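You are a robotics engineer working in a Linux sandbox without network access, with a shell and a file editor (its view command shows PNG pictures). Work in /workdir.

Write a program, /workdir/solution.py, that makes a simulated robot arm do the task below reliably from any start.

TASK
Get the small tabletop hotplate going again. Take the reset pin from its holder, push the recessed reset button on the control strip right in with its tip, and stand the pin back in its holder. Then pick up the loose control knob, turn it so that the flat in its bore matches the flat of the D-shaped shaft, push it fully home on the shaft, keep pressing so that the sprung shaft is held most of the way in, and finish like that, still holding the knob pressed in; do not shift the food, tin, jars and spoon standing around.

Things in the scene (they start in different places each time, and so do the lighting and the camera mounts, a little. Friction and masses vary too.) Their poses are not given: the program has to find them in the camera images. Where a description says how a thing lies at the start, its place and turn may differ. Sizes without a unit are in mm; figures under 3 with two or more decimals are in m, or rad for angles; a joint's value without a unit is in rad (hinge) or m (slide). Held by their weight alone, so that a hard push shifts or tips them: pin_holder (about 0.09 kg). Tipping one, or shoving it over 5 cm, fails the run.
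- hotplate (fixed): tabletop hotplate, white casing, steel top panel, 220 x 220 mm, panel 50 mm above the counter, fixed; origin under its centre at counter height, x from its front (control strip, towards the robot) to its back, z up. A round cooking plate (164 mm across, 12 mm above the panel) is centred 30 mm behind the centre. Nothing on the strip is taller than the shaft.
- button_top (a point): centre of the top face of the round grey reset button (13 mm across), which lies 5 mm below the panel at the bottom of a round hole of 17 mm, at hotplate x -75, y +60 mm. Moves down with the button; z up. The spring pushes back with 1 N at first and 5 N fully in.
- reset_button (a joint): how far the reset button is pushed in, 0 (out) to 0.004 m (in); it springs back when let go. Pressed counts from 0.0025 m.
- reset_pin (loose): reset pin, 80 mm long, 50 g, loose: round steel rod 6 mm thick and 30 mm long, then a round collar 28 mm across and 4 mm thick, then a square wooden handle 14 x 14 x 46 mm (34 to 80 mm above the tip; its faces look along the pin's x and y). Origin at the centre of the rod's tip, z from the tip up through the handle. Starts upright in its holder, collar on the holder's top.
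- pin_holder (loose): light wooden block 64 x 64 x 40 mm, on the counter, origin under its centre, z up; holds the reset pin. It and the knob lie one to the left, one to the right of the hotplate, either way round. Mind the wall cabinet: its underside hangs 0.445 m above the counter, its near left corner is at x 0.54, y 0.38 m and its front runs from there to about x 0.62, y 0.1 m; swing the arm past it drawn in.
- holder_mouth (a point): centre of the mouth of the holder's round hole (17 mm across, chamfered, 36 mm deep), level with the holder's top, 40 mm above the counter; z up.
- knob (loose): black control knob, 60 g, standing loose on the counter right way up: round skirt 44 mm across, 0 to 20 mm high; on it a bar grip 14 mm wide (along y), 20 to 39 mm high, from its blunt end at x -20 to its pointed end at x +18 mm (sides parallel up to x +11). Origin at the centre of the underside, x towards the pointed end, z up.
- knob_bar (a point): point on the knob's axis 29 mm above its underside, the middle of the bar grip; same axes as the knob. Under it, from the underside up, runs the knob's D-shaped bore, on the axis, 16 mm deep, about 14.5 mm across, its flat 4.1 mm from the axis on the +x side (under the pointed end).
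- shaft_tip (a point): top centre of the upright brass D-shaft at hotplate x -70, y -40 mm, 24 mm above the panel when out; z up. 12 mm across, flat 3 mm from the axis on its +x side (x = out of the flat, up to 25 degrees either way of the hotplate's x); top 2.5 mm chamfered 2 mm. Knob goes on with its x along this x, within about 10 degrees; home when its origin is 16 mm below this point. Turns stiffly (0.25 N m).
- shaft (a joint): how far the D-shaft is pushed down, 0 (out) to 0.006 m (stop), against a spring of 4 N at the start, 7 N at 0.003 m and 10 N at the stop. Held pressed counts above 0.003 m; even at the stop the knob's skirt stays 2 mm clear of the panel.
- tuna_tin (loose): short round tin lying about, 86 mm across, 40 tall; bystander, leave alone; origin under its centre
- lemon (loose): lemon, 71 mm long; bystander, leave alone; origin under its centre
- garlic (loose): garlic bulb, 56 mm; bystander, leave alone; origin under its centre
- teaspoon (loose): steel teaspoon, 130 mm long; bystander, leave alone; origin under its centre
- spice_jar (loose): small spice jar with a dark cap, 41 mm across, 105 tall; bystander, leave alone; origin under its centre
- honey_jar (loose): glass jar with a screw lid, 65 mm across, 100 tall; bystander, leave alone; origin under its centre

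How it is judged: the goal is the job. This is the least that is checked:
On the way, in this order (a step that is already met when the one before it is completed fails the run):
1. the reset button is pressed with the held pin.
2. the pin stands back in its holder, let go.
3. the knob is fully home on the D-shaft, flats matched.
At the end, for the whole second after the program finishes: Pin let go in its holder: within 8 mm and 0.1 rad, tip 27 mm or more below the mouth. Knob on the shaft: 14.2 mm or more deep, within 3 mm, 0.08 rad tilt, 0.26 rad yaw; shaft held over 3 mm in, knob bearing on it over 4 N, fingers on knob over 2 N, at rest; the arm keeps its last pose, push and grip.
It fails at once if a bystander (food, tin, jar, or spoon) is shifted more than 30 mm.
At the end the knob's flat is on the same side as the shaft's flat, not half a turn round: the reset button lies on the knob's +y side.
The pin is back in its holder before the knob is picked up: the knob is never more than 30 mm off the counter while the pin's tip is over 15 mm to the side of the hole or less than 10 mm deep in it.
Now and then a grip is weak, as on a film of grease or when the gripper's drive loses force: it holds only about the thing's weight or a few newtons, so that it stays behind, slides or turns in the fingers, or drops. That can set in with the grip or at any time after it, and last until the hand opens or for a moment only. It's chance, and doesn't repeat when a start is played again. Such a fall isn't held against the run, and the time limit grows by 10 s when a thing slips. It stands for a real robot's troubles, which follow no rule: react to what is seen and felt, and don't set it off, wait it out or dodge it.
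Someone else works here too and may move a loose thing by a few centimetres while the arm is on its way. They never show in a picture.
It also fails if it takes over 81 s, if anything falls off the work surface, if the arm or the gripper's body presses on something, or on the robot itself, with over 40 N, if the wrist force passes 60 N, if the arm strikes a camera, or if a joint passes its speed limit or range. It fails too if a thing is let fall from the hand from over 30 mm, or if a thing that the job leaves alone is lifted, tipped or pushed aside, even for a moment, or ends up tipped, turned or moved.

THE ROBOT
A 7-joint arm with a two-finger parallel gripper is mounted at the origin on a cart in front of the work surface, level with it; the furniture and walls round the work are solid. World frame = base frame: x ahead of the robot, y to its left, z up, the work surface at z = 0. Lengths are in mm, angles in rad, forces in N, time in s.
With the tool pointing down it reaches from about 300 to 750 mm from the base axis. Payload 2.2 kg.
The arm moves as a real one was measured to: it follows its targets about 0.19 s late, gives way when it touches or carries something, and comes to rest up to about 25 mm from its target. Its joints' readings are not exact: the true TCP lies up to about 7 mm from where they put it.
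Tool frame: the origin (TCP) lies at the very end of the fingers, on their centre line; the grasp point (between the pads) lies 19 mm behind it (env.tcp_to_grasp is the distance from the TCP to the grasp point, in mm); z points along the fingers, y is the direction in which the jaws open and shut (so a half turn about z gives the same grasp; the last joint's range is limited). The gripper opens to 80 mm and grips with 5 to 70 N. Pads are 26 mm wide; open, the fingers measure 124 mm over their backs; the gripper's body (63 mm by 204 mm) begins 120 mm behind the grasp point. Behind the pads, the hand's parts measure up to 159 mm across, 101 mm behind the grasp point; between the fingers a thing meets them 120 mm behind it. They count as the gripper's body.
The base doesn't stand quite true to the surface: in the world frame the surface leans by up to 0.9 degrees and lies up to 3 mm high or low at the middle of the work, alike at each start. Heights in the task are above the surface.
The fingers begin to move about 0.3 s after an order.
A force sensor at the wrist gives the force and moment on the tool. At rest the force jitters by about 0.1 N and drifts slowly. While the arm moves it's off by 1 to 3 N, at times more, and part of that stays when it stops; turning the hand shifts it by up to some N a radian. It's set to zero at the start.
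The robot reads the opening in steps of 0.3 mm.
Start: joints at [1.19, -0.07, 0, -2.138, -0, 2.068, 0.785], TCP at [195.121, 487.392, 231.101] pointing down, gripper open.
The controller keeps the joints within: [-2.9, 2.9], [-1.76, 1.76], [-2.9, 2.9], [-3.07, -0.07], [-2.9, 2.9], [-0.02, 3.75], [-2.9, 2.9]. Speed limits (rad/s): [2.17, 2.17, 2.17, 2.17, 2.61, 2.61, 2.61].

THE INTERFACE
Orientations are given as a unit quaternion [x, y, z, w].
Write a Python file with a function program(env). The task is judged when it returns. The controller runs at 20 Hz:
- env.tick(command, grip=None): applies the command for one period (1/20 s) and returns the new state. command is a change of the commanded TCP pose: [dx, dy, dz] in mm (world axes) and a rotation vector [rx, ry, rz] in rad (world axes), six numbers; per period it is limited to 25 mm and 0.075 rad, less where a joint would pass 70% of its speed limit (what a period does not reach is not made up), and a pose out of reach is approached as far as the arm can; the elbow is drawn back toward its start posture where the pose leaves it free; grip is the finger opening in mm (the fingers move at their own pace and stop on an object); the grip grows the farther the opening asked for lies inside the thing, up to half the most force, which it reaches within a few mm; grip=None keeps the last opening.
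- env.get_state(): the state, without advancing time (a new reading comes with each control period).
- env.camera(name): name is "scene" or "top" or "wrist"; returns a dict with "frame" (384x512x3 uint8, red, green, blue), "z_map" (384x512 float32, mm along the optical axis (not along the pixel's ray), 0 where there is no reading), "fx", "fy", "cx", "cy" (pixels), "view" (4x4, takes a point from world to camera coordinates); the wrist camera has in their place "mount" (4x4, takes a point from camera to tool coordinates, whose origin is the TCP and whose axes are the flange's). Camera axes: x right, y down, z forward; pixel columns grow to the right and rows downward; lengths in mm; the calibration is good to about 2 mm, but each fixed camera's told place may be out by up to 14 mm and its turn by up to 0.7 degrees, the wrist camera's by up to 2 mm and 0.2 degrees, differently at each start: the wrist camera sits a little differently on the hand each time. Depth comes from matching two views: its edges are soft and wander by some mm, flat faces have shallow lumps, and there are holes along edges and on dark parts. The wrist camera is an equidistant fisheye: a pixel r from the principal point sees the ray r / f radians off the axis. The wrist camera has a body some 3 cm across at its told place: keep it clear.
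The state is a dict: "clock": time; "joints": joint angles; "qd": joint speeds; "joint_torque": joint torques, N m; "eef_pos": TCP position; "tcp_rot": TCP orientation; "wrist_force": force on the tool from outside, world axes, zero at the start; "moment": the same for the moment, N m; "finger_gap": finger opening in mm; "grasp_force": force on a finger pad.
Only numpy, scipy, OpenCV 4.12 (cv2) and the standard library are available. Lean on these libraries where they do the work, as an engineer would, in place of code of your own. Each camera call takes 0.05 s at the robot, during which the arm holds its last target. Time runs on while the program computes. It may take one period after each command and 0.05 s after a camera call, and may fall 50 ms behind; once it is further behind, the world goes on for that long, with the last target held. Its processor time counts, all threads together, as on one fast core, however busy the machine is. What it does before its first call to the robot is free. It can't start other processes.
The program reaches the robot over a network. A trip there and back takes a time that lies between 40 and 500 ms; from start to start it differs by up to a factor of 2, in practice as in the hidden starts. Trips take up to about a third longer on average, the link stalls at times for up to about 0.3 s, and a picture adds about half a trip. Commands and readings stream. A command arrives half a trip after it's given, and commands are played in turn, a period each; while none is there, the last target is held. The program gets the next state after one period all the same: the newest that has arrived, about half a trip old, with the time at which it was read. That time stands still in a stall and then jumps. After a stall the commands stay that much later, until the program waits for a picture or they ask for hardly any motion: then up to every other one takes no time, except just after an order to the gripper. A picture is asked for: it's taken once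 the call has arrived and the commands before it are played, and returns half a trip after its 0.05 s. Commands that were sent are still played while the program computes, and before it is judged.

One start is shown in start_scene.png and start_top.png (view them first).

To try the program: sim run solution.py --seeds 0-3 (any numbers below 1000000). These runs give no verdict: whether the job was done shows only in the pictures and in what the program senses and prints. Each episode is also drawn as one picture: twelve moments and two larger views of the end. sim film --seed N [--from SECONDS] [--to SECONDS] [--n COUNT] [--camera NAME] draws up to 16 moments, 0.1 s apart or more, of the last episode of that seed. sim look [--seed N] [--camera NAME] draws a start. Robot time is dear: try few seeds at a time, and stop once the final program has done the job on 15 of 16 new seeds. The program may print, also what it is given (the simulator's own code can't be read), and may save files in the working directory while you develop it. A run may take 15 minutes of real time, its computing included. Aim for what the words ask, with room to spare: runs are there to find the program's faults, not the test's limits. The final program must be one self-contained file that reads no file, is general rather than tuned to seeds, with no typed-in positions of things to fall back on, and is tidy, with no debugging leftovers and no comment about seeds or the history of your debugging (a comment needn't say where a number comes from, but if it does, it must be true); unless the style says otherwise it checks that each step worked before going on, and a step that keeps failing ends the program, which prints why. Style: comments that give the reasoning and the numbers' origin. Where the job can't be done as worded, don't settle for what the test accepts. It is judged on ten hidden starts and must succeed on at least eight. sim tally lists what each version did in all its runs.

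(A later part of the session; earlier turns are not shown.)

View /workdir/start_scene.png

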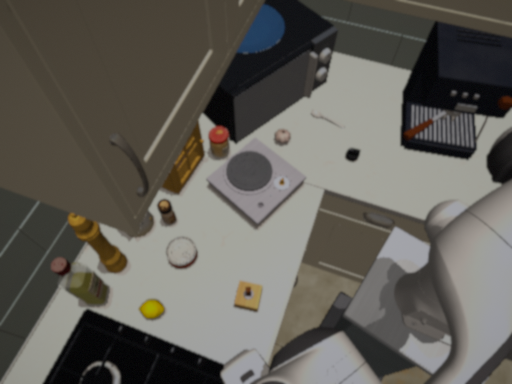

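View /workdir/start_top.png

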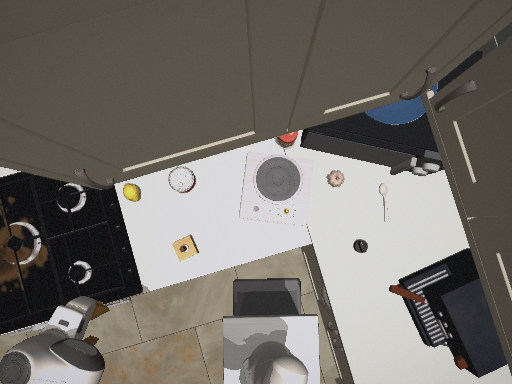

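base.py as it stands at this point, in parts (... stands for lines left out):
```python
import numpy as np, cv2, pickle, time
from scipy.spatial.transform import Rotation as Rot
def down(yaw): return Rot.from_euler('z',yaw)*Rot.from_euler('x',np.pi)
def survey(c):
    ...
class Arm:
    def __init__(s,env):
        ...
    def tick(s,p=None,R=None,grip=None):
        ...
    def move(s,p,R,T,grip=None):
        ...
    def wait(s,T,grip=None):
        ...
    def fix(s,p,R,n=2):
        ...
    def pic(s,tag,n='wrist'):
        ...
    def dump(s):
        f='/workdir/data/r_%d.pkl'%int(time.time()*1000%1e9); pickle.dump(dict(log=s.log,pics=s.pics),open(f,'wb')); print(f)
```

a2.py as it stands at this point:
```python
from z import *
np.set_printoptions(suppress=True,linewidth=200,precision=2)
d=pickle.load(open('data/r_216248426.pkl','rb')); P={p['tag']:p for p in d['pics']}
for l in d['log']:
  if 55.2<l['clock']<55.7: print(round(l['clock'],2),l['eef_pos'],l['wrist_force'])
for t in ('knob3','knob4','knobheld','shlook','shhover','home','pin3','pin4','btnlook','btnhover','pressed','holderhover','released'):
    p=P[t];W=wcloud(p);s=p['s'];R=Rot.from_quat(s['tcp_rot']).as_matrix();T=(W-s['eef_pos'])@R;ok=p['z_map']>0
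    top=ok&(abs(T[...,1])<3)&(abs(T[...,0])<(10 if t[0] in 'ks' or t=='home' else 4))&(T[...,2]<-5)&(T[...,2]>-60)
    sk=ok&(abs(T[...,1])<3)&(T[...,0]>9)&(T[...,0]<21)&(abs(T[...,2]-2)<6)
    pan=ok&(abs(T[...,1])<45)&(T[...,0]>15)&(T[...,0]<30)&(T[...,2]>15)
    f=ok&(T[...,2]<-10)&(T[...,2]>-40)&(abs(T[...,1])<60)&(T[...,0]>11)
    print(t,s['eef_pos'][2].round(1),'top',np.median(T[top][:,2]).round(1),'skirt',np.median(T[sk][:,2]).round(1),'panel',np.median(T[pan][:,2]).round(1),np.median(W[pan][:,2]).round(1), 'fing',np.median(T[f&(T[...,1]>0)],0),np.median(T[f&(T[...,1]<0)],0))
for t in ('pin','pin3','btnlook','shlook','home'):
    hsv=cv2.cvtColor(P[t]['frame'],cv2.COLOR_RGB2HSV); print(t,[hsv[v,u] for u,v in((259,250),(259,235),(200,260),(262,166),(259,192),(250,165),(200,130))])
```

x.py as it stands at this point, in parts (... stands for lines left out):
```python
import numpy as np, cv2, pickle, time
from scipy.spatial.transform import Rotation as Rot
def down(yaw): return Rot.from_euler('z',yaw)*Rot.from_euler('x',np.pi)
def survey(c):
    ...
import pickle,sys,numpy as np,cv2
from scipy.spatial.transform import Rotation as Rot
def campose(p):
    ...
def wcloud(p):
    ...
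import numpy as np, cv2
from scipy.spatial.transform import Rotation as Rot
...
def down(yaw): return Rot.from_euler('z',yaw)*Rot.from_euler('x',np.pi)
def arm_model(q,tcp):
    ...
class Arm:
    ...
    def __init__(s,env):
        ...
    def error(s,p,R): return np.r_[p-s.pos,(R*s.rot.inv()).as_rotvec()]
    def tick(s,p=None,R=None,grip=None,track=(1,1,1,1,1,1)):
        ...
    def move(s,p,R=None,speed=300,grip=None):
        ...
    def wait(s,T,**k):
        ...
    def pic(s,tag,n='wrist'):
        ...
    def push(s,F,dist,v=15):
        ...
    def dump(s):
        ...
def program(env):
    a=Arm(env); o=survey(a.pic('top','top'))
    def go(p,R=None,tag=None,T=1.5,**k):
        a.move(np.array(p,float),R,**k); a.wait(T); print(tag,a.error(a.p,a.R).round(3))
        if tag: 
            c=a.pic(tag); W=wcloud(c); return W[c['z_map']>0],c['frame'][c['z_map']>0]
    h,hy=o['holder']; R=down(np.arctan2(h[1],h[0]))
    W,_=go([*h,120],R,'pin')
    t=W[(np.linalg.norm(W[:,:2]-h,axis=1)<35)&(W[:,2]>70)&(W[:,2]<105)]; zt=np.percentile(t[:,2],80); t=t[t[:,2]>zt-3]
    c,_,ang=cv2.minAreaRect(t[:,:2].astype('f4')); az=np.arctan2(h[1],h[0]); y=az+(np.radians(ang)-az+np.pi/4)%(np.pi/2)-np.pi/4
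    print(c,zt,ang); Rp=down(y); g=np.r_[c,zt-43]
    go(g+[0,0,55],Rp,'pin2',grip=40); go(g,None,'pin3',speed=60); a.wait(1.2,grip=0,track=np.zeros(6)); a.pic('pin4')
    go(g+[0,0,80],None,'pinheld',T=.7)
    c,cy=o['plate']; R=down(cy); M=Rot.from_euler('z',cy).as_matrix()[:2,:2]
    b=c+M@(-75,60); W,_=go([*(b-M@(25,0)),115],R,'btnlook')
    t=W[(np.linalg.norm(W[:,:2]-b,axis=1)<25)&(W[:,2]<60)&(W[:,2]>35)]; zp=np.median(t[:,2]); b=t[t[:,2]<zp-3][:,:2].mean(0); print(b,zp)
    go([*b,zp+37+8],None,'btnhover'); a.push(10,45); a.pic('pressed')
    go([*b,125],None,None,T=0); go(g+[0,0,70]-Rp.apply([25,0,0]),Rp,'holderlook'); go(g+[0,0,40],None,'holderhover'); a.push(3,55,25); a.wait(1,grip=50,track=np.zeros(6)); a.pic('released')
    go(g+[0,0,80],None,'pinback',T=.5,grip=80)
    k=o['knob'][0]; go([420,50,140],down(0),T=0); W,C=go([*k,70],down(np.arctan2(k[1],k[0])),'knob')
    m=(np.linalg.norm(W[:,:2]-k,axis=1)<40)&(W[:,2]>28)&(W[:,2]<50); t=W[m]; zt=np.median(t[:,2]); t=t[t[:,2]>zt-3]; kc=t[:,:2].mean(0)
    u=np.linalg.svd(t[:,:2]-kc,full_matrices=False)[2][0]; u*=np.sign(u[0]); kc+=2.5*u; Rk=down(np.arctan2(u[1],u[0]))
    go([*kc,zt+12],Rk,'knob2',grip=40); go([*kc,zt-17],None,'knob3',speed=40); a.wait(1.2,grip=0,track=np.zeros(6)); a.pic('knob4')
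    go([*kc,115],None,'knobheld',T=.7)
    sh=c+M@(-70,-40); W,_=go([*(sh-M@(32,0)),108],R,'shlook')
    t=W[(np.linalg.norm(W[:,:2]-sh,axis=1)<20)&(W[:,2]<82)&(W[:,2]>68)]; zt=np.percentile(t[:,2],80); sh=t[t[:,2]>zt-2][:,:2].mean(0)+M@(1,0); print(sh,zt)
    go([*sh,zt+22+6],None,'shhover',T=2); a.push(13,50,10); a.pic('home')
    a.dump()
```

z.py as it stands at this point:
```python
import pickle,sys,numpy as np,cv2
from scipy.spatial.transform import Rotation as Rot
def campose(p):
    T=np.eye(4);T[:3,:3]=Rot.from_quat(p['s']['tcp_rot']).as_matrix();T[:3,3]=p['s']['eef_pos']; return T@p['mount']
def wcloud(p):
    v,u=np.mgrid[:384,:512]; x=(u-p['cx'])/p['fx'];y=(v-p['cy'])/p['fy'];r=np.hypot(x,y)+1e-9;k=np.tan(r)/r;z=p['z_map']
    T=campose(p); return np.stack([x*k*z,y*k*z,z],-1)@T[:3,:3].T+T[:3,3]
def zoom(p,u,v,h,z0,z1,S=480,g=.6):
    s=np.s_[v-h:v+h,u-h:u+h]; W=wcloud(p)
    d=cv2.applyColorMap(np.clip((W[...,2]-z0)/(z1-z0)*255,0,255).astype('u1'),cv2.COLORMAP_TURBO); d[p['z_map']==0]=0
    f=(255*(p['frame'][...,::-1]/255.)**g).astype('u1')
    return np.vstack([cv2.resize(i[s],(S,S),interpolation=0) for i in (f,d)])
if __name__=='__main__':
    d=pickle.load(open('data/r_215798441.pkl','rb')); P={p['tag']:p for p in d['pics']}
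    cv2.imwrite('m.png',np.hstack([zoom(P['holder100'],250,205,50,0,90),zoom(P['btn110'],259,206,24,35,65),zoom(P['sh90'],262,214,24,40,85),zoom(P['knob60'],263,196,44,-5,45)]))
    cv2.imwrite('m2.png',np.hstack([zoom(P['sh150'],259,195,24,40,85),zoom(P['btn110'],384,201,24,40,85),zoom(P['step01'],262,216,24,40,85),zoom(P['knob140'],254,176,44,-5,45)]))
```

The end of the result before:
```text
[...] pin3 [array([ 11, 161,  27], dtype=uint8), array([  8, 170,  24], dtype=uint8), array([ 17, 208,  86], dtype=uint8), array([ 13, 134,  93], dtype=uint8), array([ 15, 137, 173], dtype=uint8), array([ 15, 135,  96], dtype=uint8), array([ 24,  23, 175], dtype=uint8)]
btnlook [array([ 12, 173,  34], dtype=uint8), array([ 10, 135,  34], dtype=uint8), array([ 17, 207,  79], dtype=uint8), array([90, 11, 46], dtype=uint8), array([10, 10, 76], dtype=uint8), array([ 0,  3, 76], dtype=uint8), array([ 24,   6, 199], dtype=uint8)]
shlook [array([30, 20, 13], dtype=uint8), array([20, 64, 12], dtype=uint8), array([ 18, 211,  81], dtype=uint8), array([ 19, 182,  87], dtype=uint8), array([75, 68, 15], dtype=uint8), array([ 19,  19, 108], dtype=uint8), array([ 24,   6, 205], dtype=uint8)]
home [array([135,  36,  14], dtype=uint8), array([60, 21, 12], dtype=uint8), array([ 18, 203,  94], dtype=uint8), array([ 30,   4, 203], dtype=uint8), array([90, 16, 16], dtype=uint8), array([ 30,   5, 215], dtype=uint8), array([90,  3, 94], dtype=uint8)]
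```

```bash
cd /workdir; cat > solution.py <<'E'
"""Reset the hotplate with the pin, stow the pin, then fit the knob and hold it in.

The top camera only tells roughly where things are (its pose may be 14 mm and
0.7 degrees out).  Every contact is aimed from a wrist picture taken a few
centimetres away, which shows the held thing and its target together, so that
the errors of the joint readings and of the camera mount largely cancel.
Contacts are made under force guard and are then checked in a new picture.

Lengths are in mm, angles in rad, forces in N.  A pose is the array
[x, y, z, yaw, pitch]: the jaws always open horizontally, yaw is the heading of
the tool's x (the camera's side), and pitch 0 points straight down.
"""
from collections import deque, namedtuple

import cv2
import numpy as np
from scipy.optimize import least_squares
from scipy.spatial.transform import Rotation

DT = 0.05
UP = np.array([0.0, 0.0, 1.0])

# Sizes from the task description.
PANEL_HEIGHT = 50
BUTTON_ON_HOTPLATE = (-75, 60)
SHAFT_ON_HOTPLATE = (-70, -40)
SHAFT_HEIGHT = 24
BUTTON_FULLY_IN = 5 + 4         # below the panel: recess plus travel
HOLDER_HEIGHT = 40
ROD_LENGTH, COLLAR_TOP, PIN_LENGTH = 30, 34, 80
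SKIRT_RADIUS, SKIRT_TOP, KNOB_HEIGHT = 22, 20, 39
KNOB_FULLY_IN = 2               # underside above the panel: home, shaft at its stop

# Outlines (x, z) of the two held things, as seen through the slot between the fingers.
PIN_OUTLINE = np.array([(14, 30), (14, 34), (7, 34), (7, 80), (-7, 80), (-7, 34),
                        (-14, 34), (-14, 30)], float)
KNOB_OUTLINE = np.array([(22, 0), (22, 20), (18, 20), (18, 39), (-20, 39), (-20, 20)], float)

# The lowest point of hand or load crosses the scene 18 mm above the shaft, the
# tallest thing on the way.  Staying that low also keeps any fall short.
CARRY_HEIGHT = PANEL_HEIGHT + SHAFT_HEIGHT + 18
OPEN, AJAR, SHUT = 80, 40, 0    # ajar: 13 mm spare on each side of handle or bar
FIRM_GRIP = 25                  # a sound grip reads 35 N
ATTEMPTS = 4


class Failure(Exception):
    """A step cannot be done; the program ends."""


class Dropped(Exception):
    """The held thing has left the fingers."""


# ---------------------------------------------------------------- geometry

def heading(yaw):
    return np.array([np.cos(yaw), np.sin(yaw), 0.0])


def azimuth(point):
    return np.arctan2(point[1], point[0])


def nearest_turn(angle, to, period):
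    """The angle, changed by whole periods so as to lie closest to `to`."""
    return to + (angle - to + period / 2) % period - period / 2


def orientation(pose):
    return Rotation.from_euler("ZYX", [pose[3], pose[4], np.pi])


def apart(points, point):
    """Horizontal distance."""
    return np.hypot(points[..., 0] - point[0], points[..., 1] - point[1])


def rectangle(points):
    """Centre, short side, long side and heading of the long side of a patch of points."""
    centre, (a, b), degrees = cv2.minAreaRect(points[:, :2].astype(np.float32))
    return (np.r_[centre, np.median(points[:, 2])], min(a, b), max(a, b),
            np.radians(degrees + (90 if b > a else 0)))


def patches(mask, least):
    """Pixel indices of each connected patch of at least `least` pixels."""
    count, labels, stats, _ = cv2.connectedComponentsWithStats(mask.astype(np.uint8))
    for label in range(1, count):
        x, y, w, h, area = stats[label]
        if area >= least:
            rows, columns = np.nonzero(labels[y:y + h, x:x + w] == label)
            yield rows + y, columns + x


def square(size):
    return np.ones((size, size), np.uint8)


class Plane:
    """The level surface that most of the points lie on."""

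    def __init__(self, points, tolerances):
        design = np.c_[points[:, :2], np.ones(len(points))]
        self.k = np.array([0, 0, np.median(points[:, 2])])
        for tolerance in tolerances:
            on = abs(design @ self.k - points[:, 2]) < tolerance
            self.k = np.linalg.lstsq(design[on], points[on, 2], rcond=None)[0]

    def height(self, points):
        return points[..., 2] - points[..., :2] @ self.k[:2] - self.k[2]

    def under(self, point):
        return point - self.height(point) * UP


# ---------------------------------------------------------------- the arm

# Modified Denavit-Hartenberg table (a, d, alpha) of a Franka arm, which
# reproduces this robot's TCP readings from its joint readings.
LINKS = [(0, 333, 0), (0, 0, -np.pi / 2), (0, 316, np.pi / 2), (82.5, 0, np.pi / 2),
         (-82.5, 384, -np.pi / 2), (0, 0, np.pi / 2), (88, 0, np.pi / 2)]
# Assumed gains of the arm's own controller (SI units, Cartesian part at the flange).
# They agree with the 0.75 N/mm measured when pressing down.
JOINT_STIFFNESS = np.diag([40.0, 30, 50, 25, 35, 25, 10])
FLANGE_STIFFNESS = np.diag([750.0, 750, 750, 15, 15, 15])
# Joint friction (N m) read off logged moves with those gains, and set a little
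# low: too much compensation makes the arm hunt.
FRICTION = np.array([0.3, 1.0, 0.3, 1.1, 0.6, 0.5, 0.3])
# The last joint stands at 0.785 when the tool heads away from the base and ends
# at +-2.9; this is its span as tool yaw minus azimuth, less 0.2 at each end.
YAW_SPAN = (0.785 - 2.7, 0.785 + 2.7)


def arm_model(joints, tcp):
    """The TCP's Jacobian, and the shift of the target that yields a unit of joint torque."""
    frame, axes, origins = np.eye(4), [], []
    for (a, d, alpha), angle in zip(LINKS, joints):
        ca, sa, c, s = np.cos(alpha), np.sin(alpha), np.cos(angle), np.sin(angle)
        frame = frame @ np.array([[c, -s, 0, a], [s * ca, c * ca, -sa, -d * sa],
                                  [s * sa, c * sa, ca, d * ca], [0, 0, 0, 1]])
        axes.append(frame[:3, 2])
        origins.append(frame[:3, 3])
    axes, origins = np.array(axes), np.array(origins)
    jacobian = np.c_[np.cross(axes, tcp - origins), axes].T
    at_flange = np.c_[np.cross(axes, origins[-1] + 107 * axes[-1] - origins) / 1000, axes].T
    stiffness = JOINT_STIFFNESS + at_flange.T @ FLANGE_STIFFNESS @ at_flange
    return jacobian, jacobian @ np.linalg.inv(stiffness)


def usable_yaw(yaw, point):
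    """The same heading, counted so that the last joint gets there without crossing its stop."""
    return nearest_turn(yaw, azimuth(point) + np.mean(YAW_SPAN), 2 * np.pi)


class Arm:
    """Makes the soft, sticky arm follow a reference pose to about a millimetre.

    Friction alone stops it up to 5 mm short.  So the command leads the reference
    by what each joint needs to slide the way it should go, and an integrator
    trims the rest (sag, load, model error).
    """

    LAG = 7         # periods from command to reading: 0.19 s plus a trip, measured 0.3-0.35 s
    GAIN = 2.5      # 1/s

    def __init__(self, env):
        self.env = env
        self.state = env.get_state()
        x_axis = self.rotation.apply([1, 0, 0])
        self.pose = np.r_[self.position, usable_yaw(azimuth(x_axis), self.position), 0]
        self.command = self.position.copy(), self.rotation
        self.trim = np.zeros(6)
        self.sliding = np.zeros(7)      # -1..1: the way each joint is being driven
        self.history = deque([(self.pose, self.trim)] * self.LAG, self.LAG)
        self.recent = deque([self.state] * 4, 4)
        self.slow_periods = 0
        self.holding = False

    @property
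    def position(self):
        return self.state["eef_pos"]

    @property
    def rotation(self):
        return Rotation.from_quat(self.state["tcp_rot"])

    @property
    def support(self):
        """Upward force on the tool, smoothed; its zero drifts, so use differences only."""
        return np.mean([state["wrist_force"][2] for state in self.recent])

    def error(self, pose):
        return np.r_[pose[:3] - self.position, (orientation(pose) * self.rotation.inv()).as_rotvec()]

    def tick(self, pose=None, grip=None, free=True):
        """One period.  In contact (free=False) the integrator rests, or it would wind up."""
        pose = self.pose if pose is None else pose
        turn = orientation(pose)
        step = np.r_[pose[:3] - self.pose[:3], (turn * orientation(self.pose).inv()).as_rotvec()]
        length = np.linalg.norm(step[:3])
        fast = length > 2.5 or np.linalg.norm(step[3:]) > 0.01
        self.slow_periods = 0 if fast else self.slow_periods + 1
        fresh = self.recent[-1]["clock"] > self.recent[-2]["clock"]

        correction = np.zeros(6)
        if free and fresh and self.slow_periods > self.LAG:
            # Compare with the reference the reading answers to, and discount the
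            # corrections still on their way (a Smith predictor).
            old_pose, old_trim = self.history[0]
            error = self.error(old_pose) - (self.trim - old_trim)
            travelled = pose[:3] - old_pose[:3]
            if np.linalg.norm(travelled) > 1:       # error along the path is only timing
                error[:3] -= travelled * (travelled @ error[:3]) / (travelled @ travelled)
            correction = self.GAIN * DT * error
        self.trim = self.trim + correction

        jacobian, shift_per_torque = arm_model(self.state["joints"], self.position)
        # The friction lead changes sides over 3 mrad of wanted joint travel.
        wanted = np.linalg.pinv(jacobian) @ (step + correction)
        self.sliding = np.clip(self.sliding + wanted / 0.0015, -1, 1)
        lead = self.trim + shift_per_torque @ (FRICTION * self.sliding)
        position, rotation = pose[:3] + lead[:3], Rotation.from_rotvec(lead[3:]) * turn
        self.state = self.env.tick(np.r_[position - self.command[0],
                                         (rotation * self.command[1].inv()).as_rotvec()], grip)
        self.command, self.pose = (position, rotation), pose
        self.history.append((pose, self.trim))
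        self.recent.append(self.state)
        # Handle and bar read 11 to 14 mm between the soft pads.
        if self.holding and self.state["finger_gap"] < 6:
            self.holding = False
            raise Dropped

    def wait(self, seconds, **options):
        for _ in range(round(seconds / DT)):
            self.tick(**options)

    def move(self, pose, grip=None, speed=350):
        """A smooth straight move, well inside the controller's 500 mm/s and 1.5 rad/s."""
        start, change = self.pose, pose - self.pose
        length = np.linalg.norm(change[:3])
        seconds = max(1.5 * length / speed, np.sqrt(6 * length / 1000),
                      1.5 * np.linalg.norm(change[3:]) / 1.2, 3 * DT)
        for t in np.linspace(0, 1, int(np.ceil(seconds / DT)) + 1)[1:]:
            self.tick(start + t * t * (3 - 2 * t) * change, grip)

    def rise(self, height):
        if height > self.pose[2]:
            self.move(np.r_[self.pose[:2], height, self.pose[3:]])

    def travel(self, pose, height, grip=None):
        """Up to the height, across, and down.  Straight chords keep the arm drawn in."""
        pose = np.r_[pose[:3], usable_yaw(pose[3], pose), pose[4]]
        if apart(pose, self.pose) > 60:
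            self.rise(height - 5)
            self.move(np.r_[pose[:2], max(height, pose[2]), pose[3:]], grip)
        if not np.allclose(pose, self.pose):
            self.move(pose, grip)

    def settle(self, tolerance=np.inf, patience=1.5):
        """Wait until the hand is all but still, and within the tolerance sideways."""
        self.wait((self.LAG + 1) * DT)
        for _ in range(round(patience / DT)):
            span = self.recent[-1]["clock"] - self.recent[0]["clock"]
            drift = np.linalg.norm(self.recent[-1]["eef_pos"] - self.recent[0]["eef_pos"])
            error = self.error(self.pose)
            if (drift < 5 * span and np.hypot(*error[:2]) < tolerance
                    and abs(error[2]) < 2 * tolerance):
                return
            self.tick()

    def descend(self, floor, force, speed, zero=None):
        """Lower the reference to `floor`, or until `force` is felt; tells whether it was.

        The force goes on growing for the length of the lag: 0.25 N for each mm/s.
        """
        zero = self.support if zero is None else zero
        while self.pose[2] > floor + 1e-6:
            felt = self.support - zero
            if felt > force:
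                return True
            step = min(speed * DT, self.pose[2] - floor)
            self.tick(self.pose - [0, 0, step, 0, 0], free=felt < 2)
        return False

    def unload(self):
        """Take the spring out of a push by bringing the reference back up to the hand."""
        for height in np.linspace(self.pose[2], max(self.pose[2], self.position[2]), 7)[1:]:
            self.tick(np.r_[self.pose[:2], height, self.pose[3:]], free=False)

    def grip(self, opening):
        """Work the fingers and wait for them (they start 0.3 s late)."""
        self.holding = False
        self.wait(0.45, grip=opening, free=False)
        for _ in range(20):
            self.tick(free=False)
            gap = self.state["finger_gap"]
            if abs(gap - opening) < 3 or (opening < gap and self.state["grasp_force"] > FIRM_GRIP):
                break
        self.wait(0.1, free=False)
        self.holding = opening == SHUT and 8 < self.state["finger_gap"] < 17

    def look(self):
        picture = self.env.camera("wrist")
        self.state = self.env.get_state()
        return Shot(picture, self.position, self.rotation.as_matrix())


# ---------------------------------------------------------------- seeing

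Layout = namedtuple("Layout", "button shaft yaw holder knob")
# A held thing: its origin in tool coordinates, and how far its z leans towards tool x.
Held = namedtuple("Held", "origin lean")


def is_wood(hsv):
    return (hsv[..., 0] > 6) & (hsv[..., 0] < 22) & (hsv[..., 1] > 70)


def survey(picture):
    """Rough places of everything from the top camera, by height, size and colour."""
    depth = picture["z_map"]
    rows, columns = np.indices(depth.shape)
    camera = np.dstack([(columns - picture["cx"]) / picture["fx"] * depth,
                        (rows - picture["cy"]) / picture["fy"] * depth, depth])
    to_world = np.linalg.inv(picture["view"])
    world = camera @ to_world[:3, :3].T + to_world[:3, 3]
    reach = apart(world, (0, 0))
    usable = (depth > 0) & (reach > 250) & (reach < 850) & (world[..., 0] > 100)
    counter = Plane(world[usable & (abs(world[..., 2]) < 35)][::5], (15, 8, 5))
    height = np.where(usable, counter.height(world), -100).astype(np.float32)
    height = cv2.medianBlur(height, 3)
    hsv = cv2.cvtColor(picture["frame"], cv2.COLOR_RGB2HSV)

    def best(name, mask, side, slack, suits=lambda pixels: True):
        found = []
        for pixels in patches(mask, 30):
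            pixels = tuple(index[usable[pixels]] for index in pixels)
            centre, short, long, yaw = rectangle(world[pixels])
            misfit = max(abs(short - side), abs(long - side))
            if misfit < slack and suits(pixels):
                found.append((misfit, centre * [1, 1, 0], yaw))
        if not found:
            raise Failure(f"the top camera does not show the {name}")
        return min(found, key=lambda item: item[0])[1:]

    panel = ((height > 42) & (height < 70)).astype(np.uint8)
    centre, yaw = best("hotplate", cv2.morphologyEx(panel, cv2.MORPH_OPEN, square(7)), 222, 45)
    yaw = nearest_turn(yaw, azimuth(centre), np.pi / 2)         # its front faces the robot

    def on_panel(place):
        return (centre + place[0] * heading(yaw) + place[1] * heading(yaw + np.pi / 2)
                + PANEL_HEIGHT * UP)

    # Only the holder has something (the pin) sticking up from it, and only the
    # knob is a dark lump with bare counter all round it.
    tallest = cv2.dilate(height, square(3))
    holder, _ = best("holder", is_wood(hsv) & (height > 28) & (height < 100), 64, 20,
                     lambda pixels: tallest[pixels].max() > 56 and np.median(height[pixels]) < 48)

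    def stands_alone(pixels):
        distance = apart(world, world[pixels].mean(axis=0))
        ring = usable & (distance > 32) & (distance < 45)
        return np.median(hsv[ring][:, 2]) > 2 * np.median(hsv[pixels][:, 2])

    knob, _ = best("knob", (hsv[..., 2] < 90) & (height > 10) & (height < 48), 42, 16, stands_alone)
    return Layout(on_panel(BUTTON_ON_HOTPLATE), on_panel(SHAFT_ON_HOTPLATE), yaw, holder, knob)


class Shot:
    """A wrist picture, with a point in tool and in world coordinates for each pixel."""

    def __init__(self, picture, position, rotation):
        self.picture, self.position, self.rotation = picture, position, rotation
        self.hsv = cv2.cvtColor(picture["frame"], cv2.COLOR_RGB2HSV)
        # Fill the depth holes (many lie on the black knob) from the nearest reading.
        holes = picture["z_map"] <= 0
        _, nearest = cv2.distanceTransformWithLabels(
            holes.astype(np.uint8), cv2.DIST_L2, 3, labelType=cv2.DIST_LABEL_PIXEL)
        depth = picture["z_map"][~holes][nearest - 1]
        rows, columns = np.indices(depth.shape, np.float32)
        x, y = (columns - picture["cx"]) / picture["fx"], (rows - picture["cy"]) / picture["fy"]
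        angle = np.hypot(x, y) + 1e-9
        scale = np.tan(angle) / angle * depth
        camera = np.dstack([x * scale, y * scale, depth]).astype(np.float32)
        self.to_world = np.r_[np.c_[rotation, position], [[0, 0, 0, 1]]] @ picture["mount"]
        self.tool = cv2.transform(camera, picture["mount"][:3])
        self.world = cv2.transform(camera, self.to_world[:3])
        self.eye = self.to_world[:3, 3]
        # What lies beyond the fingertips, clear of the fingers' blurred edges.
        self.beyond = cv2.erode((self.tool[..., 2] > 1).astype(np.uint8), square(5)) > 0

    def in_world(self, tool_point):
        return self.position + self.rotation @ tool_point

    def sample(self, image, points):
        """The image's values where a 2-D grid of world points appears."""
        camera = (points - self.eye) @ self.to_world[:3, :3]
        radius = np.hypot(camera[..., 0], camera[..., 1]) + 1e-9
        scale = np.arctan2(radius, camera[..., 2]) / radius
        columns = self.picture["cx"] + self.picture["fx"] * scale * camera[..., 0]
        rows = self.picture["cy"] + self.picture["fy"] * scale * camera[..., 1]
        return cv2.remap(image.astype(np.float32), columns.astype(np.float32),
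                         rows.astype(np.float32), cv2.INTER_LINEAR)

    def surface(self, near, radius, slack):
        """The level surface within `slack` of the point's height around it, or None."""
        on = (self.beyond & (apart(self.world, near) < radius)
              & (abs(self.world[..., 2] - near[2]) < slack))
        return Plane(self.world[on][::3], (4, 2, 1.5)) if on.sum() > 300 else None

    def tops(self, near, radius):
        """Top faces of small upstanding things, nearest first, as (pixels, rectangle)."""
        z = cv2.medianBlur(np.ascontiguousarray(self.world[..., 2]), 3)
        highest = cv2.dilate(np.where(self.beyond, z, -1e3).astype(np.float32), square(25))
        lowest = cv2.erode(np.where(self.beyond, z, 1e3).astype(np.float32), square(41))
        mask = (self.beyond & (z > highest - 3.5) & (z > lowest + 12)
                & (apart(self.world, near) < radius))
        faces = [(pixels, rectangle(self.world[pixels])) for pixels in patches(mask, 40)]
        return sorted(faces, key=lambda face: apart(face[1][0], near))

    def rim(self, image, centre, x_axis, y_axis, radius, half_arc, step):
        """Points (x, y from the centre) where the image first rises by `step`, going outward."""
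        angles = np.linspace(-half_arc, half_arc, 31)
        radii = radius + np.arange(-5, 5.01, 0.2)
        rays = np.c_[np.cos(angles), np.sin(angles)]
        grid = centre + radii[None, :, None] * (rays @ np.array([x_axis, y_axis]))[:, None]
        points = []
        for ray, values in zip(rays, self.sample(image, grid)):
            first = np.argmax(values > np.median(values[:8]) + step)
            if 5 <= first < len(radii) - 7:
                # The blurred edge's middle, found within 1.2 mm of where it sets in.
                window = slice(first - 5, first + 7)
                rise = np.clip(np.diff(values[window]), 0, None) ** 2
                points.append(ray * (0.1 + rise @ radii[window][:-1] / rise.sum()))
        return np.array(points).reshape(-1, 2)


def circle_centre(points, radius=None):
    """Robust centre of an arc, or None if too few of the points lie on it."""
    if len(points) < 12:
        return None

    def misfit(p):
        return apart(points, p) - (radius or p[2])

    start = [0, 0] if radius else [0, 0, np.median(apart(points, (0, 0)))]
    fit = least_squares(misfit, start, loss="cauchy", f_scale=0.3)
    return fit.x[:2] if np.sum(abs(fit.fun) < 0.6) >= 12 else None


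def find_jaw_middle(shot):
    """Tool y midway between the open pads as this camera sees them (its mount may be 2 mm out)."""
    x, y, z = np.moveaxis(shot.tool, -1, 0)
    pads = (abs(x) < 8) & (z > -45) & (z < -10) & (abs(abs(y) - OPEN / 2) < 6)
    return (np.median(y[pads & (y > 0)]) + np.median(y[pads & (y < 0)])) / 2


def find_hole(shot, near, radius):
    """Centre of the mouth of a 17 mm hole in the level surface at `near`, or None."""
    plane = shot.surface(near, radius, 12)
    if plane is None:
        return None
    height = plane.height(shot.world)
    # Where its ray crosses the surface, a pixel that sees below it marks the mouth.
    above = plane.height(shot.eye)
    crossing = shot.eye + (shot.world - shot.eye) * (above / np.maximum(above - height, 1))[..., None]
    for pixels in patches((height < -2) & (apart(crossing, near) < radius + 15), 100):
        centre, short, long, _ = rectangle(crossing[pixels])
        if short > 13 and long < 25 and shot.beyond[pixels].all():
            return centre
    return None


def find_holder(shot, near):
    """Centre of what shows of the holder's top, and whether that is all of it; or None."""
    top = (shot.beyond & is_wood(shot.hsv) & (apart(shot.world, near) < 130)
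           & (abs(shot.world[..., 2] - HOLDER_HEIGHT) < 12))
    for pixels in sorted(patches(top, 600), key=lambda pixels: -len(pixels[0])):
        points = shot.world[pixels]
        centre, short, long, _ = rectangle(points[abs(points[:, 2] - np.median(points[:, 2])) < 2.5])
        if 45 < long < 80:
            return centre, short > 59
    return None


def find_standing_pin(shot, near):
    """Centre of the handle's top and the heading of one of its faces, or None."""
    top_height = HOLDER_HEIGHT - ROD_LENGTH + PIN_LENGTH
    for pixels, (centre, short, long, yaw) in shot.tops(near, 100):
        if short > 10 and long < 20 and abs(centre[2] - top_height) < 12:
            return centre, yaw
    return None


def find_knob(shot, near, radius):
    """The top of the upright knob on its axis and the heading of its pointed end, or None."""
    for pixels, (centre, short, long, _) in shot.tops(near, radius):
        if not (10 < short < 19 and 31 < long < 44 and np.median(shot.hsv[pixels][:, 2]) < 90):
            continue
        points = shot.world[pixels][:, :2]
        centre[:2] = points.mean(axis=0)
        yaw = azimuth(np.linalg.svd(points - centre[:2], full_matrices=False)[2][0])

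        def line_contrast(yaw):
            """A white line runs along the pointed half of the bar."""
            along, across = np.meshgrid(np.arange(5, 16), np.arange(-4, 4.1, 0.5), indexing="ij")
            values = shot.sample(shot.hsv[..., 2], centre + along[..., None] * heading(yaw)
                                 + across[..., None] * heading(yaw + np.pi / 2))
            return np.median(values[:, 4:-4].max(axis=1) - np.median(values, axis=1))

        yaw = max(yaw, yaw + np.pi, key=line_contrast)
        # By the bar's outline, its centroid lies 2.7 mm behind the axis.
        return centre + 2.7 * heading(yaw), yaw
    return None


def find_shaft(shot, near, yaw):
    """Where the shaft's axis meets the panel, or None.

    It is the centre of the brass ring round the shaft's foot.  Colour edges are far
    sharper than depth edges, and saturation is not upset by the hand's shadow.
    """
    panel = shot.surface(near, 45, 12)
    if panel is None:
        return None
    brass = (shot.hsv[..., 1] > 90) & shot.beyond & (apart(shot.world, near) < 35)
    height = panel.height(shot.world)
    tip = brass & (abs(height - SHAFT_HEIGHT) < 3)
    if tip.sum() < 30:
        return None
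    foot = panel.under(np.median(shot.world[tip], axis=0) + heading(yaw))
    ring = brass & (height < 3) & (apart(shot.world, foot) < 12)
    if ring.sum() < 20:
        return None
    lift = np.median(height[ring]) * UP
    x_axis, y_axis = heading(yaw), heading(yaw + np.pi / 2)
    frame = shot.picture["frame"].astype(np.float32)
    paleness = 255 * frame[..., 2] / (frame[..., 0] + 1)
    centre = circle_centre(shot.rim(paleness, foot + lift, x_axis, y_axis, 9, 1.7, 50))
    return None if centre is None else foot + centre[0] * x_axis + centre[1] * y_axis


def find_flat(shot, foot, yaw):
    """Heading of the shaft's flat, from the depth points on it; `yaw` is the first guess."""
    points = shot.world[apart(shot.world, foot) < 9] - foot
    points = points[(points[:, 2] > 4) & (points[:, 2] < 19)]       # between ring and chamfer
    for _ in range(4):
        x, y = points @ heading(yaw), points @ heading(yaw + np.pi / 2)
        on = (abs(y) < 3.8) & (x > 0)                               # the flat spans +-5.2 mm
        if on.sum() < 20:
            return None
        yaw -= np.arctan(np.polyfit(y[on], x[on], 1)[0])
    return yaw


def distance_to_outline(points, outline):
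    edges = np.diff(outline, axis=0)
    offsets = points[:, None] - outline[:-1]
    along = np.clip((offsets * edges).sum(-1) / (edges * edges).sum(-1), 0, 1)
    return np.linalg.norm(offsets - along[..., None] * edges, axis=-1).min(axis=1)


def find_held(shot, outline, middle):
    """Fit a held thing's outline to the depth points between the pads, or None.

    The pads leave it free only to slide along tool x and z and to turn about y.
    """
    x, y, z = np.moveaxis(shot.tool, -1, 0)
    points = shot.tool[(abs(y - middle) < 2.5) & (abs(x) < 35) & (z > -70) & (z < 16)]
    if len(points) < 80:
        return None
    points = points[::len(points) // 150 + 1][:, [0, 2]] * [1, -1]      # as (x, up)

    def misfit(p):
        c, s = np.cos(p[2]), np.sin(p[2])
        return distance_to_outline((points - p[:2]) @ np.array([[c, s], [-s, c]]), outline)

    top = points[points[:, 1] > np.percentile(points[:, 1], 95) - 3].mean(axis=0)
    length = outline[:, 1].max()
    fits = [least_squares(misfit, [*(top - length * np.array([np.sin(lean), np.cos(lean)])), lean],
                          loss="cauchy", f_scale=0.7, x_scale=[1, 1, 0.02], max_nfev=25)
            for lean in (0, -0.35, 0.35)]
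    fit = min(fits, key=lambda fit: fit.cost)
    if np.mean(fit.fun < 1.5) < 0.5:
        return None
    return Held(np.array([fit.x[0], middle, -fit.x[1]]), fit.x[2])


def find_held_knob(shot, middle):
    """As find_held, with the axis placed more finely by the skirt's silhouette."""
    held = find_held(shot, KNOB_OUTLINE, middle)
    if held is None:
        return None
    axes = np.array([[np.cos(held.lean), 0, np.sin(held.lean)], [0, -1, 0]])
    # The camera sees the skirt's side, so the silhouette is its bottom edge; the
    # fingers hide it beyond about 60 degrees either way.
    points = shot.rim(shot.hsv[..., 2], shot.in_world(held.origin), *(axes @ shot.rotation.T),
                      SKIRT_RADIUS, 1.0, 25)
    centre = circle_centre(points, SKIRT_RADIUS)
    return held if centre is None else Held(held.origin + centre @ axes, held.lean)


# ---------------------------------------------------------------- the job

def carrying(held, point, yaw):
    """The pose that puts the held thing's origin at the point, upright."""
    # A lean under 0.03 is as likely noise, and does no harm in either hole.
    pose = np.r_[point, yaw, -held.lean if abs(held.lean) > 0.03 else 0]
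    pose[:3] -= orientation(pose).apply(held.origin)
    return pose


class Job:
    def __init__(self, env):
        self.arm = Arm(env)
        self.button, self.shaft, self.yaw, self.holder, self.knob = survey(env.camera("top"))
        self.jaws = Held(np.array([0, find_jaw_middle(self.arm.look()), 0]), 0)
        self.held = None
        self.flat = self.yaw
        self.pin_yaw = azimuth(self.holder)

    def say(self, text):
        print(f"{self.arm.state['clock']:5.1f} s  {text}")

    def look_from(self, pose, grip=None):
        """Go there with the hand or its load at carrying height, and take a picture."""
        load = max(self.held.origin[2], 0) if self.arm.holding else 0
        # An empty hand must also clear the standing pin, 90 mm tall.
        self.arm.travel(pose, CARRY_HEIGHT + max(load, 18), grip)
        self.arm.settle()
        return self.arm.look()

    def see_held(self, shot, thing):
        """Update how the thing sits in the fingers: it may have slid or turned."""
        middle = self.jaws.origin[1]
        held = find_held(shot, PIN_OUTLINE, middle) if thing == "pin" else find_held_knob(shot, middle)
        self.held = held or self.held
        return held is not None

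    def grasp(self, thing, point, yaw, origin_depth):
        """From just above: lower the fingertips to the point, grip, and try the grip.

        The trial lift is 12 mm, so a thing that slips out drops harmlessly back
        into place.  On failure the hand is left open above the point.
        """
        arm, above = self.arm, self.arm.pose[2]
        pose = carrying(self.jaws, point, nearest_turn(yaw, arm.pose[3], 2 * np.pi))
        arm.move(np.r_[pose[:2], above, pose[3:]])
        if not arm.descend(pose[2], 5, 45):
            arm.settle(1.5, 0.6)
            arm.grip(SHUT)
        if arm.holding:
            try:
                arm.rise(pose[2] + 12)
                arm.wait(0.4)
                if (self.see_held(arm.look(), thing) and abs(self.held.lean) < 0.12
                        and abs(self.held.origin[2] - origin_depth) < 4
                        and arm.state["grasp_force"] > FIRM_GRIP):
                    return True
                arm.descend(pose[2], 4, 30)
            except Dropped:
                pass
        self.say(f"no sound grip on the {thing}")
        arm.unload()
        arm.grip(AJAR)
        arm.rise(above)
        return False

    def take_pin(self):
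        """Grip the handle with the fingertips 2 mm above the collar, which then stops any sliding."""
        pose = np.r_[self.holder[:2], 112, self.pin_yaw, 0]
        aimed = None
        for _ in range(3 * ATTEMPTS):
            shot = self.look_from(pose, OPEN if aimed is None else AJAR)
            found = find_standing_pin(shot, pose)
            if found is None:
                holder = find_holder(shot, pose)
                if aimed is None and (holder is None or holder[1]):
                    raise Failure("the pin is not in its holder")
                aimed = None
                pose = np.r_[(holder[0] if holder else pose)[:2], 125, pose[3:]]
                continue
            top, yaw = found
            self.holder = top * [1, 1, 0]
            self.pin_yaw = nearest_turn(yaw, pose[3] if aimed is not None else azimuth(top), np.pi / 2)
            # Go down only when two looks agree: someone may have moved it meanwhile.
            if aimed is not None and apart(top, aimed) < 4:
                depth = COLLAR_TOP + 2
                if self.grasp("pin", top - (PIN_LENGTH - depth) * UP, self.pin_yaw, depth):
                    return
            aimed, pose = top, carrying(self.jaws, top + 10 * UP, self.pin_yaw)
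        raise Failure("could not get hold of the pin")

    def press_button(self):
        arm = self.arm
        for _ in range(ATTEMPTS):
            # From 15 mm short of the hole and this high, the collar does not hide it.
            view = np.r_[self.button[:2], CARRY_HEIGHT] - 15 * heading(self.yaw)
            shot = self.look_from(carrying(self.held, view, self.yaw))
            mouth = find_hole(shot, self.button, 35)
            if mouth is None or not self.see_held(shot, "pin"):
                self.say("cannot make out the button or the pin")
                continue
            self.shaft = self.shaft + mouth - self.button
            self.button = mouth
            arm.travel(carrying(self.held, mouth + 8 * UP, self.yaw), 0)
            arm.settle(2)
            # The spring takes 5 N; stopping at 7 N ends near 11 N, on the hard stop.
            # The floor allows for the travel, the arm's give and the pin sliding.
            zero = arm.support
            arm.descend(arm.pose[2] - 50, 7, 18)
            arm.wait(0.4, free=False)
            force, shot = arm.support - zero, arm.look()
            seen, panel = self.see_held(shot, "pin"), shot.surface(mouth, 45, 6)
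            depth = -panel.height(shot.in_world(self.held.origin)) if seen and panel else 0
            self.say(f"pin tip {depth:.1f} mm below the panel with {force:.1f} N")
            arm.rise(arm.position[2] + 30)
            if depth > BUTTON_FULLY_IN - 1.5 and force > 6:
                return
        raise Failure("could not press the reset button")

    def stow_pin(self):
        arm = self.arm
        for _ in range(ATTEMPTS + 2):
            view = np.r_[self.holder[:2], CARRY_HEIGHT - 10] - 20 * heading(self.pin_yaw)
            shot = self.look_from(carrying(self.held, view, self.pin_yaw))
            holder = find_holder(shot, self.holder)
            mouth = find_hole(shot, holder[0], 25) if holder else None
            if mouth is None or not self.see_held(shot, "pin"):
                self.say("cannot make out the holder's hole or the pin")
                # If it was moved towards the robot it is behind the fingers: back off.
                self.holder = (holder[0] if holder else self.holder) - 25 * heading(self.pin_yaw)
                continue
            self.holder = mouth
            arm.travel(carrying(self.held, mouth + 8 * UP, self.pin_yaw), 0)
            arm.settle(2)
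            seated, zero = arm.pose[2] - 8 - ROD_LENGTH, arm.support
            if not arm.descend(seated + 3, 4, 35):
                arm.descend(seated - 25, 2.5, 15, zero)
            arm.unload()
            shot = arm.look()
            self.see_held(shot, "pin")
            depth = mouth[2] - shot.in_world(self.held.origin)[2]
            holder = find_holder(shot, mouth)
            self.say(f"pin tip {depth:.1f} mm deep in the holder")
            # Only the far half of the holder shows now; its centre is some 20 mm off.
            if abs(depth - ROD_LENGTH) < 4 and holder and apart(holder[0], mouth) < 30:
                arm.grip(AJAR)
                return
            arm.rise(arm.position[2] + max(depth, 0) + 15)
        raise Failure("could not put the pin back")

    def pin_is_stowed(self):
        self.arm.rise(112)
        shot = self.look_from(self.arm.pose, OPEN)
        pin, holder = find_standing_pin(shot, self.holder), find_holder(shot, self.holder)
        return bool(pin and holder and apart(pin[0], holder[0]) < 10
                    and abs(pin[0][2] - holder[0][2] - (PIN_LENGTH - ROD_LENGTH)) < 3)

    def reset(self):
        pressed = False
        for _ in range(ATTEMPTS):
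            try:
                self.take_pin()
                self.say("pin in hand")
                if not pressed:
                    self.press_button()
                    pressed = True
                self.stow_pin()
            except Dropped:
                self.say("the pin has slipped out")
                self.arm.grip(OPEN)
            if pressed and self.pin_is_stowed():
                self.say("pin stands in its holder")
                return
        raise Failure("the pin does not stay in the hand or in its holder")

    def measure_flat(self):
        """Look at the flat with the hand empty: the knob would hide it from all useful angles."""
        for _ in range(ATTEMPTS):
            # 15 mm past the shaft the camera is 80 mm out from the flat and sees it well.
            view = self.shaft + (SHAFT_HEIGHT + 18) * UP + 15 * heading(self.flat)
            shot = self.look_from(np.r_[view, self.flat, 0], OPEN)
            foot = find_shaft(shot, self.shaft, self.flat)
            if foot is None:
                continue
            self.shaft = foot
            # One picture is good to about 2.5 degrees, so take the median of several.
            yaws = [find_flat(shot, foot, self.flat) for shot in [shot] + [self.arm.look() for _ in range(4)]]
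            yaws = [yaw for yaw in yaws if yaw is not None and abs(yaw - self.yaw) < 0.65]
            if len(yaws) >= 3:
                change, self.flat = np.median(yaws) - self.flat, np.median(yaws)
                self.say(f"flat at {np.degrees(self.flat - self.yaw):.0f} degrees to the hotplate")
                if abs(change) < 0.15:      # else seen askew: look again, squarely
                    return
        raise Failure("cannot make out the shaft's flat")

    def take_knob(self):
        """Grip the bar, tool x along the knob's x, fingertips 1.5 mm above the skirt."""
        pose = np.r_[self.knob[:2], self.knob[2] + 85, azimuth(self.knob), 0]
        aimed = None
        for _ in range(3 * ATTEMPTS):
            found = find_knob(self.look_from(pose, OPEN if aimed is None else AJAR), pose, 150)
            if found is None:
                if aimed is None and pose[2] > 150:
                    raise Failure("cannot find the knob standing upright")
                aimed, pose = None, pose + [0, 0, 45, 0, 0]
                continue
            top, yaw = found
            self.knob = top - KNOB_HEIGHT * UP
            if aimed is not None and apart(top, aimed) < 4 and abs(nearest_turn(yaw - pose[3], 0, 2 * np.pi)) < 0.2:
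                depth = SKIRT_TOP + 1.5
                if self.grasp("knob", self.knob + depth * UP, yaw, depth):
                    return
            aimed, pose = top, carrying(self.jaws, top + 10 * UP, yaw)
        raise Failure("could not get hold of the knob")

    def knob_clearance(self):
        """Height of the knob's underside above the panel, as seen."""
        shot = self.arm.look()
        seen, panel = self.see_held(shot, "knob"), shot.surface(self.shaft, 50, 6)
        return panel.height(shot.in_world(self.held.origin)) if seen and panel else np.inf

    def fit_knob(self):
        arm = self.arm
        # Should it not go on, try either side of the measured flat (it has 10 degrees of play).
        for turn in (0, 0, 0.15, -0.15, 0):
            yaw = self.flat + turn
            # 32 mm short of the shaft, the skirt leaves it in full view.
            view = np.r_[self.shaft[:2], self.shaft[2] + SHAFT_HEIGHT + 15] - 32 * heading(yaw)
            shot = self.look_from(carrying(self.held, view, yaw))
            foot = find_shaft(shot, self.shaft, yaw)
            if foot is None or not self.see_held(shot, "knob"):
                self.say("cannot make out the shaft or the knob")
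                continue
            self.shaft = foot
            # Bore and chamfer forgive about 3 mm.  The run-in of 10 mm lets the
            # joints change to their downward slide before the knob touches.
            arm.travel(carrying(self.held, foot + (SHAFT_HEIGHT + 10) * UP, yaw), 0)
            arm.settle(1)
            # The stop is met at 10 N; stopping at 11 N ends near 14 N, which leaves
            # the shaft well in even if the fingers later slide down onto the skirt.
            zero = arm.support
            arm.descend(arm.pose[2] - 70, 11, 13)
            arm.wait(0.5, free=False)
            force, clearance = arm.support - zero, self.knob_clearance()
            self.say(f"knob {clearance:.1f} mm above the panel with {force:.1f} N")
            if clearance < KNOB_FULLY_IN + 2 and force > 9:
                return
            arm.rise(arm.position[2] + SHAFT_HEIGHT + 12 - min(clearance, SHAFT_HEIGHT))
        raise Failure("the knob does not go home on the shaft")

    def install_knob(self):
        self.measure_flat()
        for _ in range(ATTEMPTS):
            try:
                self.take_knob()
                self.say("knob in hand")
                self.fit_knob()
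                return
            except Dropped:
                self.say("the knob has slipped out")
                self.knob = self.arm.position * [1, 1, 0] + PANEL_HEIGHT * UP
                self.arm.grip(OPEN)
        raise Failure("the knob does not stay in the hand")


def program(env):
    try:
        job = Job(env)
        job.reset()
        job.install_knob()
        job.say("done: holding the knob pressed in")
    except Failure as failure:
        print("giving up:", failure)
E
cat > wrap.py <<'E'

import pickle as _pk, time as _t, traceback as _tb
_L=[];_P=[]
_tick=Arm.tick
def _wt(s,*a,**k):
    try: _tick(s,*a,**k)
    finally: _L.append(dict(s.state,p=s.pose[:3].copy(),pose=s.pose.copy(),e=s.error(s.history[0][0]),trim=s.trim,side=s.sliding,hold=s.holding))
Arm.tick=_wt
_prog=program
class _Env:
    def __init__(s,e): s.e=e; s.tcp_to_grasp=e.tcp_to_grasp
    def tick(s,c,g=None): return s.e.tick(c,_inject(g))
    def get_state(s): return s.e.get_state()
    def camera(s,n):
        c=s.e.camera(n); _P.append(dict(c,tag='%d'%len(_P),s=s.e.get_state())); return c
def _inject(g): return g
_ff=find_flat
def find_flat(*a):
    r=_ff(*a); print('      flat',None if r is None else round(np.degrees(r),1),end=''); return r
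_sh=Job.see_held
def _wsh(s,*a):
    r=_sh(s,*a); print('      held',len(_P)-1,r,s.held and s.held.origin.round(1),s.held and round(s.held.lean,3),round(s.arm.state['grasp_force'],1)); return r
Job.see_held=_wsh
def program(env):
    try: _prog(_Env(env))
    except Exception: print(_tb.format_exc())
    w=[l['clock'] for l in _L if l['hold'] and l['grasp_force']<25]
    if w: print('WEAK',w[0],w[-1],len(w))
    f='/workdir/data/r_%d.pkl'%int(_t.time()*1000%1e9); _pk.dump(dict(log=_L,pics=_P),open(f,'wb')); print(f)
E
cat > t1.py <<'E'
from solution import *
import pickle,glob,time
np.set_printoptions(suppress=True,linewidth=200,precision=2)
def S(p): return Shot(p,p['s']['eef_pos'],Rotation.from_quat(p['s']['tcp_rot']).as_matrix())
if __name__=='__main__':
  for f in glob.glob('cap_*.pkl'):
    d=pickle.load(open(f,'rb')); print(survey(d['top']), find_jaw_middle(S(dict(d['wrist'],s=d['s']))))
  P={p['tag']:p for p in pickle.load(open('data/r_216248426.pkl','rb'))['pics']}
  def T(n,f,*a):
    t=time.process_time(); s=S(P[n]); t1=time.process_time(); r=f(s,*a); print(n,f.__name__,r,'%.0f+%.0f ms'%((t1-t)*1e3,(time.process_time()-t1)*1e3)); return s,r
  h=np.array([390,348,40.])
  for n in('pin','pin2','pinback'): T(n,find_standing_pin,h)
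  for n in('pin','pin2','pinback','holderlook','holderhover','pin4'): T(n,find_holder,h)
  T('holderlook',find_hole,h,25); T('btnlook',find_hole,np.array([468,105,50.]),35)
  for n in('pin4','pinheld','btnlook','pressed','holderhover'): T(n,find_held,PIN_OUTLINE,-.5)
  for n in('knob','knob2'): T(n,find_knob,np.array([388,-205,0]),150)
  for n in('knob4','knobheld','shlook','shhover','home'): T(n,find_held,KNOB_OUTLINE,-.5); s,r=T(n,find_held_knob,-.5); print('   ',s.in_world(r.origin))
  sh=np.array([450,8,50.]); T('shlook',find_shaft,sh,-.21)
  P={p['tag']:p for p in pickle.load(open('data/r_215798441.pkl','rb'))['pics']}
  for n in P:
    if n[:2] in('sh','st'): s,r=T(n,find_shaft,sh,-.21); print('   ',np.degrees(find_flat(s,r,-.21)))
E
python3 t1.py
```

```text
Layout(button=array([473.01, 133.93,  50.  ]), shaft=array([496.03,  36.49,  50.  ]), yaw=np.float64(0.18201064877669837), holder=array([422.69, 249.62,   0.  ]), knob=array([ 429.27, -255.8 ,    0.  ])) -1.2486591
Layout(button=array([467.25, 104.79,  50.  ]), shaft=array([451.57,   5.9 ,  50.  ]), yaw=np.float64(-0.20722162968350133), holder=array([397.35, 346.11,   0.  ]), knob=array([ 391.57, -203.83,    0.  ])) 0.6315918
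pin find_standing_pin (array([390.29, 347.98,  91.75]), np.float64(1.2994279348829834)) 78+17 ms
pin2 find_standing_pin (array([391.1 , 347.06,  91.93]), np.float64(1.3940978521550658)) 42+18 ms
pinback find_standing_pin (array([390.84, 347.82,  91.01]), np.float64(1.3725745836992087)) 35+17 ms
pin find_holder (array([390.29, 348.73,  42.29]), True) 40+18 ms
pin2 find_holder (array([391.64, 347.66,  42.38]), True) 36+14 ms
pinback find_holder (array([391.03, 346.36,  41.34]), True) 37+14 ms
holderlook find_holder (array([392.58, 346.86,  42.64]), True) 33+17 ms
holderhover find_holder (array([393.67, 352.34,  42.24]), False) 33+20 ms
pin4 find_holder (array([397.26, 358.49,  42.3 ]), False) 33+20 ms
holderlook find_hole [392.77 347.83  42.63] 43+36 ms
btnlook find_hole [462.1  105.17  53.27] 33+33 ms
pin4 find_held Held(origin=array([-0.02, -0.5 , 36.87]), lean=np.float64(-0.027958710485278145)) 37+79 ms
pinheld find_held Held(origin=array([-0.01, -0.5 , 36.85]), lean=np.float64(-0.02821850811278723)) 35+68 ms
btnlook find_held Held(origin=array([-0.46, -0.5 , 36.99]), lean=np.float64(-0.020584777098665224)) 37+75 ms
pressed find_held Held(origin=array([-2.86, -0.5 , 33.33]), lean=np.float64(0.02237661113244419)) 35+77 ms
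holderhover find_held Held(origin=array([-1.97, -0.5 , 33.49]), lean=np.float64(0.005775511667280961)) 32+54 ms
knob find_knob (array([ 390.89, -211.69,   41.83]), np.float64(0.3037958227517037)) 34+24 ms
knob2 find_knob (array([ 391.49, -212.21,   41.82]), np.float64(0.30643932156384546)) 33+23 ms
knob4 find_held Held(origin=array([-1.51, -0.5 , 21.53]), lean=np.float64(-0.02466931109594853)) 32+55 ms
knob4 find_held_knob Held(origin=array([-1.64,  0.83, 21.53]), lean=np.float64(-0.02466931109594853)) 36+63 ms
    [ 389.41 -213.02    2.63]
knobheld find_held Held(origin=array([-1.36, -0.5 , 21.49]), lean=np.float64(-0.03131158472797609)) 29+47 ms
knobheld find_held_knob Held(origin=array([-1.65,  0.67, 21.5 ]), lean=np.float64(-0.03131158472797609)) 20+56 ms
    [ 387.76 -211.99   91.55]
shlook find_held Held(origin=array([-1.31, -0.5 , 21.39]), lean=np.float64(-0.02501650593258916)) 21+49 ms
shlook find_held_knob Held(origin=array([-1.69,  0.74, 21.4 ]), lean=np.float64(-0.02501650593258916)) 18+57 ms
    [420.73  13.93  86.37]
shhover find_held Held(origin=array([-1.21, -0.5 , 21.5 ]), lean=np.float64(-0.024374196828900244)) 16+51 ms
shhover find_held_knob Held(origin=array([-1.71,  0.75, 21.51]), lean=np.float64(-0.024374196828900244)) 16+61 ms
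    [445.73   5.41  83.66]
home find_held Held(origin=array([-1.96, -0.5 , 21.14]), lean=np.float64(-0.003114972533305956)) 23+49 ms
home find_held_knob Held(origin=array([-2.23,  0.66, 21.14]), lean=np.float64(-0.003114972533305956)) 16+58 ms
    [446.19   3.57  56.67]
shlook find_shaft [446.85   3.7   53.61] 16+35 ms
sh150 find_shaft [447.61   5.52  53.49] 17+44 ms
    -7.0900265351389
sh90 find_shaft [447.01   4.75  53.23] 16+45 ms
    -11.893991326469612
step01 find_shaft [447.16   4.88  53.13] 22+49 ms
    -11.136657250684522
step0-1 find_shaft [447.11   4.87  53.12] 19+54 ms
    -10.438457729004158
step11 find_shaft [446.97   4.96  53.08] 19+50 ms
    -16.853199580113603
step1-1 find_shaft [446.97   4.94  53.13] 18+42 ms
    -10.312199451471942
step21 find_shaft [447.08   4.94  53.14] 19+40 ms
    -6.558318565819755
step2-1 find_shaft [447.09   4.86  53.14] 18+41 ms
    -9.9984845829571
```

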